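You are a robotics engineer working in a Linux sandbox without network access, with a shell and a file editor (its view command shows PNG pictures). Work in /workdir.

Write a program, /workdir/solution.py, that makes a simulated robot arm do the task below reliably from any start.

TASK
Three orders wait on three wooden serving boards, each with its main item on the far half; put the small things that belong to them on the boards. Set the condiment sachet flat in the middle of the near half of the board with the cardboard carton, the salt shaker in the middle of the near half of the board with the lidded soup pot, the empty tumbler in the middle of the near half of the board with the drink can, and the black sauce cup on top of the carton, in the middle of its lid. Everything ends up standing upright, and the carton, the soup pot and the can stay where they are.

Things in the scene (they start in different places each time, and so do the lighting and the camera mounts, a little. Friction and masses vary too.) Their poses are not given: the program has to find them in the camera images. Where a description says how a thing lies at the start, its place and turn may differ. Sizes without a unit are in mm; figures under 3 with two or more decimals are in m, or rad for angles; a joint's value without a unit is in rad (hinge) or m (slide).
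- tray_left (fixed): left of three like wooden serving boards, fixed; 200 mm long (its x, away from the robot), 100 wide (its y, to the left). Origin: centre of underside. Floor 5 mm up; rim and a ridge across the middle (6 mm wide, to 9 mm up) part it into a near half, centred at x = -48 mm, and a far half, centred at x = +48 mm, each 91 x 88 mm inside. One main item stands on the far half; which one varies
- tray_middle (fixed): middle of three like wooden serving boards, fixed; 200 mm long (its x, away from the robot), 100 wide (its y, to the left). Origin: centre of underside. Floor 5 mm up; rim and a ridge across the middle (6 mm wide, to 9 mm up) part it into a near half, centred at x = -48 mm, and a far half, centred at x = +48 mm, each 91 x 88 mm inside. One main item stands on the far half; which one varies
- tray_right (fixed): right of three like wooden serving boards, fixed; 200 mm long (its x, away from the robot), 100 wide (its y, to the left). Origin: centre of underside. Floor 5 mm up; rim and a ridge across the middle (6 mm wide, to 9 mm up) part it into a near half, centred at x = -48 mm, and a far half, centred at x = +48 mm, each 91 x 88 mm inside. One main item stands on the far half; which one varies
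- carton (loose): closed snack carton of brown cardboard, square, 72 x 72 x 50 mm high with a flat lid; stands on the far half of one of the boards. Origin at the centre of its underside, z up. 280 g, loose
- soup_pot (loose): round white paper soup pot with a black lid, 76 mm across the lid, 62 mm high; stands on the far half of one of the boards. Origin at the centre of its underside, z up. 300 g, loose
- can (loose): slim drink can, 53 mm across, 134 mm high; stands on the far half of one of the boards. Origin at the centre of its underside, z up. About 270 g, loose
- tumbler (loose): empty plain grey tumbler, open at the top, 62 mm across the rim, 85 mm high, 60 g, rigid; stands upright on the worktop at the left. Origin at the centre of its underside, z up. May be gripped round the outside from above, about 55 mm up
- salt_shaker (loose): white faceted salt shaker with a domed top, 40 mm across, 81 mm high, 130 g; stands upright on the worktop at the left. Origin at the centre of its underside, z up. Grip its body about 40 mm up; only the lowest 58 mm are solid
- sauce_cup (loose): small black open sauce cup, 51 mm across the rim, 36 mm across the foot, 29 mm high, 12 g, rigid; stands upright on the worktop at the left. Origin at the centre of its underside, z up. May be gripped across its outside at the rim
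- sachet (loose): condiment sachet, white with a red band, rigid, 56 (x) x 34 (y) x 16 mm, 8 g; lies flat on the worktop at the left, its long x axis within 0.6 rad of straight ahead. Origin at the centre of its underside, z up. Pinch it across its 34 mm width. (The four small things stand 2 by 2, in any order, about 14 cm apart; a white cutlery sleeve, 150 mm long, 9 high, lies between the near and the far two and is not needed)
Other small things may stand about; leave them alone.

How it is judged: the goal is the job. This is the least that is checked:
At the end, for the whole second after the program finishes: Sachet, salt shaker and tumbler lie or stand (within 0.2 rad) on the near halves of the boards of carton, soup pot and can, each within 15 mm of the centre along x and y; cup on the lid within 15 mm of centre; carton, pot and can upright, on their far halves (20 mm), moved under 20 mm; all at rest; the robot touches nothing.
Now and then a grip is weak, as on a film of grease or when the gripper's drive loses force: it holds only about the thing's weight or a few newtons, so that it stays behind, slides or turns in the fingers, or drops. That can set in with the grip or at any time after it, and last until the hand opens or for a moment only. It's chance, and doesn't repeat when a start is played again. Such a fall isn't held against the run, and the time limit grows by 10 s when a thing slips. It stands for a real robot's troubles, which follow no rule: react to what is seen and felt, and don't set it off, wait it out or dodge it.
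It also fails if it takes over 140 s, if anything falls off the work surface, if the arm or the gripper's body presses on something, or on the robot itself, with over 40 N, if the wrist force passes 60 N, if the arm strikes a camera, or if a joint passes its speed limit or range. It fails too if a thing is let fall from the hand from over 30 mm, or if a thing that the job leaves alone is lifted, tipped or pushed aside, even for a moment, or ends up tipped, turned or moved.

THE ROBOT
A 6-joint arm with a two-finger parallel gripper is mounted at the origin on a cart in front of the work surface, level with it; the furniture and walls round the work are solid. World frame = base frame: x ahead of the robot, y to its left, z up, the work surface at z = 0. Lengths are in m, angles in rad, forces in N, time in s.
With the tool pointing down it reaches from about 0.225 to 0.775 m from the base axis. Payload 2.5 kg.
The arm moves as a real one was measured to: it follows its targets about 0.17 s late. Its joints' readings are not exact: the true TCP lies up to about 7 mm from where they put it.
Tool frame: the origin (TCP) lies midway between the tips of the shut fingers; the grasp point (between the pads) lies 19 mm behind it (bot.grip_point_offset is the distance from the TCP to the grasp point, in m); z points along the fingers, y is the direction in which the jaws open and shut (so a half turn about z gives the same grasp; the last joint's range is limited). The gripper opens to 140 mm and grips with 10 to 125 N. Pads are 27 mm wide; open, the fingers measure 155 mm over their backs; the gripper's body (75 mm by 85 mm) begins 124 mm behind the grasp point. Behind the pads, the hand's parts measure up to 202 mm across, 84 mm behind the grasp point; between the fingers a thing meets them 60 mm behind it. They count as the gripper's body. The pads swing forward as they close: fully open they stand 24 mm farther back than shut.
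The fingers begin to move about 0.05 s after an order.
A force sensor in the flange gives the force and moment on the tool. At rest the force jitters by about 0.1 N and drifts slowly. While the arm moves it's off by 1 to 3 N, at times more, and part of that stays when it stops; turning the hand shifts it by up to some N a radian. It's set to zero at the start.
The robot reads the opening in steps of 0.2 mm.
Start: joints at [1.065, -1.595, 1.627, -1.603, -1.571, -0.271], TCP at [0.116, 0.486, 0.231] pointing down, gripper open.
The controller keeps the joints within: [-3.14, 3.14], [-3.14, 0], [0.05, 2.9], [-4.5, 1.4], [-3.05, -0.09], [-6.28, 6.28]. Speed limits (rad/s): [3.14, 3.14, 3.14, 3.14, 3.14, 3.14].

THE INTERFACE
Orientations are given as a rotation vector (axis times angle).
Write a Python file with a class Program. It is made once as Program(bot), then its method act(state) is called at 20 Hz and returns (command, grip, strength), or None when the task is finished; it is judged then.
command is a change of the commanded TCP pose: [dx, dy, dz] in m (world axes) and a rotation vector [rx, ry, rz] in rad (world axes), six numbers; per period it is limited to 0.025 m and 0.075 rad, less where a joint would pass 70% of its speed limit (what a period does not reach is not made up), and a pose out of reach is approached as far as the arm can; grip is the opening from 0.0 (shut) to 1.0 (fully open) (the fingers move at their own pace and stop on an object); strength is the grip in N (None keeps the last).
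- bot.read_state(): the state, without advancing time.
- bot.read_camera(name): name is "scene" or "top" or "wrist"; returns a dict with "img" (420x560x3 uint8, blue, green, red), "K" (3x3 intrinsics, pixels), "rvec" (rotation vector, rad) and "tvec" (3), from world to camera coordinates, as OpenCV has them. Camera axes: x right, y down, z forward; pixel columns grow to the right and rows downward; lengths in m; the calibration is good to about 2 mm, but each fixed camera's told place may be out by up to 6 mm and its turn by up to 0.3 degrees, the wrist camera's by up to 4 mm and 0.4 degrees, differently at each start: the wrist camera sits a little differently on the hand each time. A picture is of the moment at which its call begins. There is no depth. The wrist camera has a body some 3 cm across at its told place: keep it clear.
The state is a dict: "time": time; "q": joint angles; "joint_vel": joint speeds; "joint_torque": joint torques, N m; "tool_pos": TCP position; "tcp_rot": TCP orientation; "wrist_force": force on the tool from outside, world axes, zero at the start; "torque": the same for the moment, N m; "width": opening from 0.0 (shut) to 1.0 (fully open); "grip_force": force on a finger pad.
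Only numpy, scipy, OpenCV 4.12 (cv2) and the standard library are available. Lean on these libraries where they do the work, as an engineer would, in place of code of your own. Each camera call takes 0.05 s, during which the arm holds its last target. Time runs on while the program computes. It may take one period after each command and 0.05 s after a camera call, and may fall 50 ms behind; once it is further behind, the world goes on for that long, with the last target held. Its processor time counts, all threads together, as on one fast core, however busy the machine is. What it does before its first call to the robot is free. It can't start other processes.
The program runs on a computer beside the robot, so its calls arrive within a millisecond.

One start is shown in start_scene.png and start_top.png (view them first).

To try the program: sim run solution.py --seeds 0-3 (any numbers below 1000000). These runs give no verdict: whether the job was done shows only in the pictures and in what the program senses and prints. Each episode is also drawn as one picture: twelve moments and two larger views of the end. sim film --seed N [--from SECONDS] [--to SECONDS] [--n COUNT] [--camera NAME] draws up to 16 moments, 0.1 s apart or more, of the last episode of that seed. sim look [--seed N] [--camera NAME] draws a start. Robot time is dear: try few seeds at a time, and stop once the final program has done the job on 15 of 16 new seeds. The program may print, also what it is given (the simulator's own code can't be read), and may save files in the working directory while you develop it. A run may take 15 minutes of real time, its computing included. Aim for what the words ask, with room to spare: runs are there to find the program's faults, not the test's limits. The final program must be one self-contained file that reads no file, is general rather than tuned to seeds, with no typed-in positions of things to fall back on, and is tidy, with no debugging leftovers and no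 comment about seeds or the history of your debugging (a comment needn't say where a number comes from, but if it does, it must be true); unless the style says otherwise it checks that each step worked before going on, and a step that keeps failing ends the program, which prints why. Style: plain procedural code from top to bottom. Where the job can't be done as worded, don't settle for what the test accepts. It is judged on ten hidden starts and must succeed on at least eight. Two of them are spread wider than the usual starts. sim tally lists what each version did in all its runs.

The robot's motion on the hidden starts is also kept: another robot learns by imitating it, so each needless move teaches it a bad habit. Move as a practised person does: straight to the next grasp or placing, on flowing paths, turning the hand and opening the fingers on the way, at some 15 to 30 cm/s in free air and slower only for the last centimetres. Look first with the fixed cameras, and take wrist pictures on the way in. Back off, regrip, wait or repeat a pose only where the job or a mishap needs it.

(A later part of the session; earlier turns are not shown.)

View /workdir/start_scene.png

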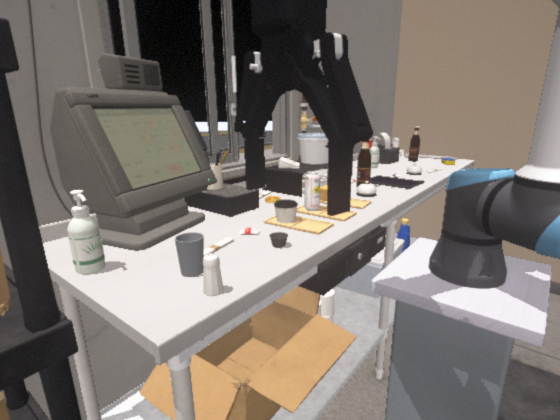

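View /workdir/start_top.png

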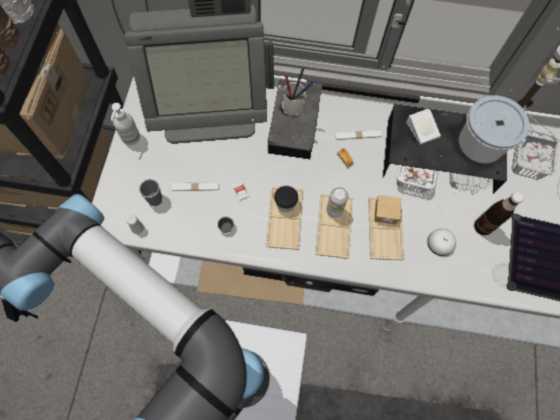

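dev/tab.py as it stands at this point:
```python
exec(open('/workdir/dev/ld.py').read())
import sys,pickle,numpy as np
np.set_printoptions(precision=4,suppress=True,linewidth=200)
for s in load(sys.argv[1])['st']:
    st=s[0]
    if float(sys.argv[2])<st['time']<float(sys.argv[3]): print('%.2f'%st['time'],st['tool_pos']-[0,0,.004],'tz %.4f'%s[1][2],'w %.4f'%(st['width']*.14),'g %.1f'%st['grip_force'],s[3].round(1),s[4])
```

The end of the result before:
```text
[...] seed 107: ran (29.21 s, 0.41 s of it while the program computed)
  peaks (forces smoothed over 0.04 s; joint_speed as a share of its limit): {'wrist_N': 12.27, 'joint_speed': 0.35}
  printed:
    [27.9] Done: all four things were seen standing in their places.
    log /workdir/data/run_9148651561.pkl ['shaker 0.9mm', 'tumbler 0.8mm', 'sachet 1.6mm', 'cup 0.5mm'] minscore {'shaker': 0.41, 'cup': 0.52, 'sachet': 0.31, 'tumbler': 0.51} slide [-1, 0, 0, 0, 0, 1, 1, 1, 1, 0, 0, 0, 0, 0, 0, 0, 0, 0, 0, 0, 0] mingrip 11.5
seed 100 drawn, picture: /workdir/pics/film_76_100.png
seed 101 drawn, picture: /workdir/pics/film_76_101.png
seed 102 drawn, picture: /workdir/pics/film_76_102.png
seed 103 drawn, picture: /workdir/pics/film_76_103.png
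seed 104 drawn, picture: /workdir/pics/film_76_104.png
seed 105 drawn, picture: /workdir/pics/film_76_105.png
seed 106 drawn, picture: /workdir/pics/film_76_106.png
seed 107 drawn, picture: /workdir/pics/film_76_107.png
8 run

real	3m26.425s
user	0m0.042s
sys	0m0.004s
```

```bash
cd /workdir; T1=11 python3 dev/show.py data/run_9071032750.pkl; cp m.png m2.png; python3 dev/tab.py data/run_9071032750.pkl 3.4 9.9 | awk 'NR<50 || NR%3==0'; T0=9 T1=16 python3 dev/show.py data/run_9148838955.pkl; python3 dev/tab.py data/run_9077024156.pkl 11.0 13.6; python3 -c "
import cv2,numpy as np
cv2.imwrite('m.png',np.vstack([cv2.imread(f) for f in ('m2.png','m.png')])[:2200])"
```

View /workdir/m.png

```text
1.68 sight_thing shaker [0.3773 0.4438 0.    ] 0.000 score 0.31 cpu 0.012 eye [0.27 0.52 0.41]
2.02 sight_thing shaker [0.3861 0.4495 0.    ] 0.000 score 0.62 cpu 0.008 eye [0.34 0.49 0.39]
2.38 sight_thing shaker [0.3858 0.4495 0.    ] 0.000 score 0.59 cpu 0.008 eye [0.43 0.47 0.35]
3.48 sight_thing shaker [0.3835 0.4511 0.    ] 0.000 score 0.38 cpu 0.008 eye [0.45 0.47 0.25]
4.53 sight_thing shaker [0.3855 0.4494 0.    ] 0.000 score 0.62 cpu 0.012 eye [0.45 0.47 0.26]
5.17 sight_thing shaker [0.3855 0.4491 0.    ] 0.000 score 0.38 cpu 0.008 eye [0.45 0.47 0.25]
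5.58 sight_load shaker [0.3854 0.4487 0.0171] -0.000 score 0.00 cpu 0.008 eye [0.45 0.47 0.26]
7.08 sight_load shaker [0.4202 0.0964 0.0531] -0.172 score 0.00 cpu 0.004 eye [0.49 0.11 0.3 ]
7.62 sight_load shaker [ 0.4344 -0.0511  0.0514] -0.271 score 1.00 cpu 0.004 eye [ 0.5  -0.05  0.3 ]
8.18 sight_load shaker [ 0.4486 -0.1988  0.0496] -0.332 score 2.00 cpu 0.004 eye [ 0.52 -0.2   0.3 ]
8.18 sight_board board [ 0.4925 -0.3702  0.    ] -0.066 score 0.50 cpu 0.016 eye [ 0.52 -0.2   0.3 ]
8.43 sight_load shaker [ 0.449  -0.2634  0.0537] -0.339 score -4.00 cpu 0.004 eye [ 0.52 -0.26  0.3 ]
8.43 sight_board board [ 0.4977 -0.3702  0.    ] -0.070 score 0.63 cpu 0.005 eye [ 0.52 -0.26  0.3 ]
8.68 sight_load shaker [ 0.4461 -0.3241  0.0424] -0.340 score 1.00 cpu 0.004 eye [ 0.51 -0.33  0.29]
8.68 sight_board board [ 0.4977 -0.3697  0.    ] -0.066 score 0.58 cpu 0.000 eye [ 0.51 -0.33  0.29]
10.43 sight_board board [ 0.4852 -0.3686  0.    ] -0.078 score 0.70 cpu 0.008 eye [ 0.52 -0.37  0.32]
10.43 sight_thing shaker [ 0.4503 -0.3657  0.005 ] -0.066 score 0.55 cpu 0.008 eye [ 0.52 -0.37  0.32]
3.42 [0.3858 0.4496 0.0212] tz 0.0210 w 0.0347 g 13.4 [ 0.3 -0.1  0.2] False
3.48 [0.3858 0.4496 0.0212] tz 0.0210 w 0.0347 g 13.4 [-0.7 -0.1  2.4] False
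3.58 [0.3859 0.4496 0.0212] tz 0.0225 w 0.0347 g 12.8 [-0.7 -0.1  2.6] True
3.62 [0.3858 0.4495 0.0214] tz 0.0255 w 0.0347 g 12.3 [ 0.7  0.5 -0.6] True
3.67 [0.3857 0.4495 0.0222] tz 0.0311 w 0.0347 g 11.7 [ 0.7  0.  -1.9] True
3.73 [0.3856 0.4494 0.0243] tz 0.0386 w 0.0344 g 11.7 [ 0.3  0.3 -2. ] True
3.77 [0.3856 0.4494 0.0279] tz 0.0453 w 0.0337 g 11.7 [ 0.4  0.6 -2.2] True
3.83 [0.3857 0.4494 0.0329] tz 0.0505 w 0.0328 g 11.7 [ 0.5  0.2 -1.9] True
3.88 [0.3859 0.4494 0.0385] tz 0.0329 w 0.0320 g 11.7 [ 0.1  0.  -1.2] True
3.92 [0.3865 0.4497 0.0409] tz 0.0329 w 0.0315 g 11.9 [ 0.2 -0.2  1.1] True
3.98 [0.3864 0.4497 0.0391] tz 0.0329 w 0.0315 g 15.6 [ 0.2 -0.2  4. ] True
4.03 [0.3861 0.4496 0.0369] tz 0.0329 w 0.0315 g 20.1 [0.7 0.4 1.7] True
4.08 [0.386  0.4496 0.0354] tz 0.0318 w 0.0316 g 23.3 [ 0.6 -0.1  2.2] True
4.12 [0.3861 0.4497 0.0344] tz 0.0290 w 0.0316 g 25.4 [-0.5 -0.2  1.2] True
4.17 [0.3862 0.4497 0.0332] tz 0.0273 w 0.0316 g 28.0 [-0.4 -0.   1.9] True
4.22 [0.3863 0.4498 0.0317] tz 0.0266 w 0.0316 g 31.5 [ 0.1 -0.4  2.9] True
4.28 [0.3863 0.4498 0.0302] tz 0.0260 w 0.0316 g 35.0 [ 0.  -0.   2.9] True
4.33 [0.3864 0.4498 0.029 ] tz 0.0302 w 0.0316 g 37.8 [0.4 0.  3.8] False
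4.38 [0.386  0.4496 0.0283] tz 0.0302 w 0.0416 g 0.0 [ 0.2 -0.3  3.1] False
4.42 [0.386  0.4496 0.0286] tz 0.0302 w 0.0520 g 0.0 [ 0.   0.  -7.8] False
4.47 [0.3862 0.4497 0.0292] tz 0.0302 w 0.0530 g 0.0 [ 0.1 -0.2 -5.5] False
4.53 [0.3863 0.4497 0.0297] tz 0.0302 w 0.0530 g 0.0 [-0.  -0.2 -4.7] False
4.62 [0.3863 0.4498 0.03  ] tz 0.0291 w 0.0530 g 0.0 [-0.3 -0.1 -4.6] False
4.67 [0.3863 0.4498 0.0299] tz 0.0258 w 0.0530 g 0.0 [-0.   0.   0.4] False
4.72 [0.3863 0.4498 0.0292] tz 0.0229 w 0.0530 g 0.0 [-0.   0.4  0.4] False
4.78 [0.3862 0.4498 0.0276] tz 0.0213 w 0.0530 g 0.0 [-0.1 -0.2  0.7] False
4.83 [0.3859 0.4497 0.0255] tz 0.0210 w 0.0530 g 0.0 [0.1 0.2 0. ] False
4.88 [0.3857 0.4495 0.0238] tz 0.0210 w 0.0530 g 0.0 [ 0.2  0.6 -0.5] False
4.92 [0.3856 0.4494 0.0226] tz 0.0210 w 0.0530 g 0.0 [ 0.2  0.2 -0. ] False
4.97 [0.3855 0.4494 0.0219] tz 0.0210 w 0.0530 g 0.0 [-0.1  0.   0.4] False
5.03 [0.3855 0.4494 0.0215] tz 0.0210 w 0.0530 g 0.0 [ 0.2 -0.1  0.3] False
5.08 [0.3855 0.4494 0.0212] tz 0.0210 w 0.0431 g 0.0 [-0.   0.1  0.1] False
5.12 [0.3856 0.4495 0.0212] tz 0.0210 w 0.0347 g 12.3 [-0.3 -0.3 -0. ] False
5.17 [0.3856 0.4495 0.0213] tz 0.0210 w 0.0347 g 12.4 [-0.3 -0.6  3.4] False
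5.28 [0.3856 0.4495 0.0213] tz 0.0225 w 0.0347 g 12.4 [-0.7  0.   3.1] True
5.33 [0.3855 0.4494 0.0214] tz 0.0255 w 0.0347 g 11.9 [-0.2 -0.4  0.1] True
5.38 [0.3854 0.4493 0.0221] tz 0.0311 w 0.0347 g 11.9 [ 0.6 -0.  -5.4] True
5.42 [0.3853 0.4492 0.0241] tz 0.0386 w 0.0347 g 11.9 [ 0.6  0.4 -5. ] True
5.47 [0.3853 0.4492 0.0277] tz 0.0453 w 0.0347 g 11.9 [ 0.8  0.4 -4.1] True
5.53 [0.3853 0.4492 0.0327] tz 0.0505 w 0.0347 g 11.9 [ 0.2  0.6 -3.7] True
5.58 [0.3855 0.4491 0.0384] tz 0.0572 w 0.0347 g 11.9 [ 0.8  0.5 -2.8] True
5.67 [0.386  0.4458 0.0494] tz 0.0630 w 0.0347 g 12.0 [-0.   0.7 -1.9] True
5.72 [0.3862 0.4421 0.0536] tz 0.0661 w 0.0347 g 11.9 [ 0.3  1.2 -0.4] True
5.78 [0.3869 0.4355 0.0577] tz 0.0685 w 0.0347 g 11.9 [ 0.4  1.9 -1.4] True
5.83 [0.3879 0.4264 0.0615] tz 0.0702 w 0.0347 g 11.9 [ 0.1  1.6 -1. ] True
5.88 [0.3891 0.4157 0.0647] tz 0.0716 w 0.0347 g 11.9 [ 0.2  1.  -1. ] True
5.92 [0.3904 0.4037 0.0673] tz 0.0725 w 0.0347 g 11.9 [-0.4 -0.3 -0.4] True
5.97 [0.3917 0.3912 0.0693] tz 0.0733 w 0.0347 g 11.9 [ 0.7 -0.5  0.1] True
6.03 [0.393  0.3782 0.0709] tz 0.0739 w 0.0347 g 11.9 [ 0.4 -0.6 -0.2] True
6.12 [0.3956 0.3517 0.073 ] tz 0.0746 w 0.0347 g 11.9 [ 0.3  0.1 -1.4] True
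6.28 [0.3995 0.3116 0.0745] tz 0.0750 w 0.0347 g 11.9 [-0.7  0.2 -0.1] True
6.42 [0.4034 0.2713 0.075 ] tz 0.0750 w 0.0347 g 11.9 [ 0.   0.4 -0.4] True
6.58 [0.4073 0.231  0.075 ] tz 0.0748 w 0.0347 g 11.9 [ 1.  -1.3 -0.3] True
6.72 [0.4112 0.1907 0.0749] tz 0.0746 w 0.0347 g 11.9 [0.1 0.3 0.3] True
6.88 [0.4151 0.1505 0.0747] tz 0.0745 w 0.0347 g 11.9 [-0.6  0.   0.2] True
7.03 [0.419  0.1102 0.0744] tz 0.0743 w 0.0347 g 11.9 [-0.7  0.2 -0.2] True
7.22 [0.4241 0.057  0.0742] tz 0.0740 w 0.0347 g 11.9 [-0.5 -1.3 -0.4] True
7.38 [0.4281 0.0166 0.074 ] tz 0.0738 w 0.0347 g 11.9 [-0.  -0.5 -0.6] True
7.53 [ 0.432  -0.0238  0.0738] tz 0.0737 w 0.0347 g 11.9 [-0.1 -0.1 -1. ] True
7.72 [ 0.4373 -0.0784  0.0736] tz 0.0734 w 0.0347 g 11.9 [-0.   0.3 -0.5] True
7.88 [ 0.4411 -0.1174  0.0735] tz 0.0732 w 0.0347 g 11.9 [ 0.7 -0.5 -0. ] True
8.03 [ 0.445  -0.158   0.0733] tz 0.0728 w 0.0347 g 11.9 [ 0.  -0.3  0.5] True
8.18 [ 0.4488 -0.1984  0.0729] tz 0.0718 w 0.0347 g 11.9 [-0.1 -0.7 -0. ] True
8.38 [ 0.451  -0.2506  0.0716] tz 0.0698 w 0.0347 g 11.9 [1.1 0.4 0.8] True
8.57 [ 0.4452 -0.3     0.0684] tz 0.0623 w 0.0347 g 11.9 [-2.1 -1.3 -0.3] True
8.78 [ 0.4479 -0.3442  0.059 ] tz 0.0477 w 0.0347 g 11.9 [-0.6  0.3  0.1] True
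8.93 [ 0.4495 -0.361   0.0475] tz 0.0338 w 0.0347 g 11.9 [ 0.3 -0.4  0.4] True
9.07 [ 0.4498 -0.3652  0.0356] tz 0.0297 w 0.0347 g 11.9 [-0.1 -0.1  0. ] True
9.22 [ 0.4499 -0.3659  0.0303] tz 0.0280 w 0.0347 g 11.9 [ 0.5  0.3 -0.2] True
9.38 [ 0.45   -0.366   0.0281] tz 0.0264 w 0.0347 g 11.9 [0.  0.2 0.7] True
9.53 [ 0.45   -0.3661  0.0263] tz 0.0247 w 0.0347 g 12.4 [ 0.1  0.3 -0.2] True
9.68 [ 0.45   -0.3661  0.0259] tz 0.0263 w 0.0527 g 0.0 [-0.3 -0.4 -1.1] False
9.82 [ 0.45   -0.366   0.0265] tz 0.0309 w 0.0530 g 0.0 [-0.2  0.2 -0.2] False
10.04 sight_thing shaker [0.3823 0.387  0.    ] 0.000 score 0.14 cpu 0.012 eye [0.48 0.23 0.35]
10.29 sight_thing shaker [0.378  0.4082 0.    ] 0.000 score 0.20 cpu 0.008 eye [0.48 0.3  0.35]
10.59 sight_thing shaker [0.3903 0.3994 0.    ] 0.000 score 0.18 cpu 0.016 eye [0.47 0.38 0.34]
12.09 sight_anywhere shaker [0.3692 0.4054 0.    ] 0.000 score 0.56 cpu 0.525 eye [0.44 0.38 0.39]
12.53 sight_anywhere shaker [0.3691 0.4051 0.    ] 0.000 score 0.57 cpu 0.517 eye [0.44 0.38 0.39]
12.53 sight_board board [ 0.5249 -0.0231  0.    ] -0.060 score 0.00 cpu 0.000 eye [0.44 0.38 0.39]
12.53 sight_thing sachet [0.5048 0.1909 0.    ] 0.124 score 0.64 cpu 0.012 eye [0.44 0.38 0.39]
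13.53 sight_thing shaker [0.3688 0.4056 0.    ] 0.000 score 0.56 cpu 0.008 eye [0.44 0.42 0.35]
14.53 sight_thing shaker [0.3685 0.4056 0.    ] 0.000 score 0.42 cpu 0.012 eye [0.43 0.43 0.24]
14.93 sight_load shaker [0.3684 0.4052 0.0179] -0.000 score 0.00 cpu 0.004 eye [0.43 0.43 0.26]
15.53 sight_load shaker [0.3959 0.298  0.0535] -0.082 score 0.00 cpu 0.004 eye [0.46 0.32 0.3 ]
11.02 [0.6214 0.2161 0.0364] tz 0.0360 w 0.0814 g 0.0 [ 0.  -0.5  0.4] False
11.07 [0.6214 0.2161 0.0362] tz 0.0360 w 0.0715 g 0.0 [0.1 0.  0.2] False
11.12 [0.6215 0.2161 0.0362] tz 0.0360 w 0.0617 g 11.4 [ 0.1 -0.2  0.2] False
11.17 [0.6215 0.2162 0.0363] tz 0.0360 w 0.0617 g 11.9 [-1.5  0.5  6.4] False
11.27 [0.6215 0.2161 0.0363] tz 0.0375 w 0.0617 g 11.9 [-0.8  0.   2.4] True
11.32 [0.6214 0.2161 0.0364] tz 0.0405 w 0.0614 g 11.6 [-0.  -0.2 -0. ] True
11.37 [0.6213 0.2161 0.0371] tz 0.0461 w 0.0597 g 15.9 [ 0.7  0.3 -3.4] True
11.42 [0.6212 0.216  0.039 ] tz 0.0371 w 0.0597 g 15.9 [ 0.6  0.2 -3.8] True
11.47 [0.6217 0.2161 0.0404] tz 0.0371 w 0.0597 g 15.9 [ 0.6  0.4 -3. ] True
11.52 [0.6216 0.2161 0.0397] tz 0.0371 w 0.0597 g 15.9 [ 1.2 -0.  -0.7] True
11.57 [0.6213 0.2161 0.0386] tz 0.0371 w 0.0597 g 15.9 [ 0.4 -0.4 -2.4] True
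11.62 [0.6212 0.2161 0.0379] tz 0.0366 w 0.0597 g 15.9 [ 0.3 -0.  -2.2] True
11.67 [0.6213 0.2161 0.0374] tz 0.0363 w 0.0597 g 15.9 [0.  0.  0.1] True
11.72 [0.6213 0.2161 0.037 ] tz 0.0374 w 0.0597 g 15.9 [ 0.5  0.1 -0.2] False
11.77 [0.6213 0.2161 0.0369] tz 0.0374 w 0.0696 g 0.0 [0.2 0.  0. ] False
11.82 [0.6213 0.2161 0.037 ] tz 0.0374 w 0.0785 g 0.0 [-0.1 -0.3  1.3] False
11.87 [0.6213 0.2161 0.0372] tz 0.0374 w 0.0790 g 0.0 [-0.1 -0.1  1.2] False
11.92 [0.6213 0.2161 0.0373] tz 0.0374 w 0.0790 g 0.0 [0.1 0.1 0.7] False
12.02 [0.6213 0.2161 0.0374] tz 0.0365 w 0.0790 g 0.0 [-0.  -0.   0.8] False
12.07 [0.6213 0.2161 0.0373] tz 0.0360 w 0.0790 g 0.0 [ 0.2 -0.3  0.2] False
12.12 [0.6212 0.2161 0.0369] tz 0.0360 w 0.0790 g 0.0 [-0.  -0.5 -0.1] False
12.17 [0.6212 0.2161 0.0366] tz 0.0360 w 0.0790 g 0.0 [ 0.1 -0.1 -0.2] False
12.22 [0.6211 0.2161 0.0363] tz 0.0360 w 0.0691 g 0.0 [ 0.   0.  -0.3] False
12.27 [0.6212 0.2161 0.0362] tz 0.0360 w 0.0597 g 12.0 [0.2 0.4 0. ] False
12.32 [0.6212 0.2161 0.0363] tz 0.0360 w 0.0597 g 12.3 [-0.4 -0.1  3.5] False
12.42 [0.6212 0.2161 0.0363] tz 0.0375 w 0.0597 g 12.3 [-0.4 -0.   1.2] True
12.47 [0.6211 0.2161 0.0364] tz 0.0405 w 0.0597 g 12.2 [-0.4 -0.2  0.3] True
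12.52 [0.621  0.216  0.0371] tz 0.0461 w 0.0597 g 12.2 [ 1.   0.3 -3. ] True
12.57 [0.6209 0.216  0.0391] tz 0.0538 w 0.0600 g 4.5 [ 0.3  0.4 -3.2] True
12.62 [0.6209 0.216  0.0426] tz 0.0391 w 0.0600 g 3.9 [ 0.1  0.  -2.8] True
12.67 [0.6216 0.2161 0.0449] tz 0.0391 w 0.0600 g 3.7 [ 0.5 -0.  -1.7] True
12.72 [0.6214 0.2161 0.0436] tz 0.0391 w 0.0600 g 3.7 [0.7 0.3 1.8] True
12.77 [0.6211 0.216  0.0418] tz 0.0391 w 0.0600 g 3.8 [ 0.  -0.4 -0.5] True
12.82 [0.6209 0.216  0.0406] tz 0.0381 w 0.0600 g 3.8 [ 0.4 -0.2 -1. ] True
12.87 [0.621  0.216  0.0398] tz 0.0374 w 0.0600 g 3.7 [ 0.  -0.1  0.5] True
12.92 [0.621 0.216 0.039] tz 0.0368 w 0.0600 g 3.7 [-0.   0.2  0.6] True
12.97 [0.6211 0.216  0.0383] tz 0.0363 w 0.0600 g 3.7 [-0.3 -0.3  0.4] True
13.02 [0.6211 0.216  0.0376] tz 0.0363 w 0.0600 g 3.7 [0.1 0.1 0.4] True
13.07 [0.6212 0.216  0.0371] tz 0.0363 w 0.0600 g 3.7 [0.  0.  0.5] True
13.12 [0.6212 0.2161 0.0368] tz 0.0371 w 0.0600 g 3.7 [0.2 0.3 0.4] False
13.17 [0.6211 0.2161 0.0366] tz 0.0371 w 0.0699 g 0.0 [-0.2  0.1  0.7] False
13.22 [0.6212 0.2161 0.0367] tz 0.0371 w 0.0785 g 0.0 [-0.2  0.3  0.1] False
13.27 [0.6212 0.216  0.0369] tz 0.0371 w 0.0790 g 0.0 [-0.   0.4  0.1] False
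13.32 [0.6212 0.2161 0.037 ] tz 0.0371 w 0.0790 g 0.0 [-0.2  0.4 -0.1] False
13.42 [0.6211 0.2161 0.037 ] tz 0.0363 w 0.0790 g 0.0 [-0.1  0.3 -0.1] False
13.47 [0.6211 0.216  0.037 ] tz 0.0360 w 0.0790 g 0.0 [-0.1 -0.1  0.2] False
13.52 [0.621  0.2159 0.0367] tz 0.0360 w 0.0790 g 0.0 [ 0.  -0.1  0. ] False
13.57 [0.6209 0.2158 0.0364] tz 0.0360 w 0.0691 g 0.0 [ 0.3 -0.1  0.2] False
```

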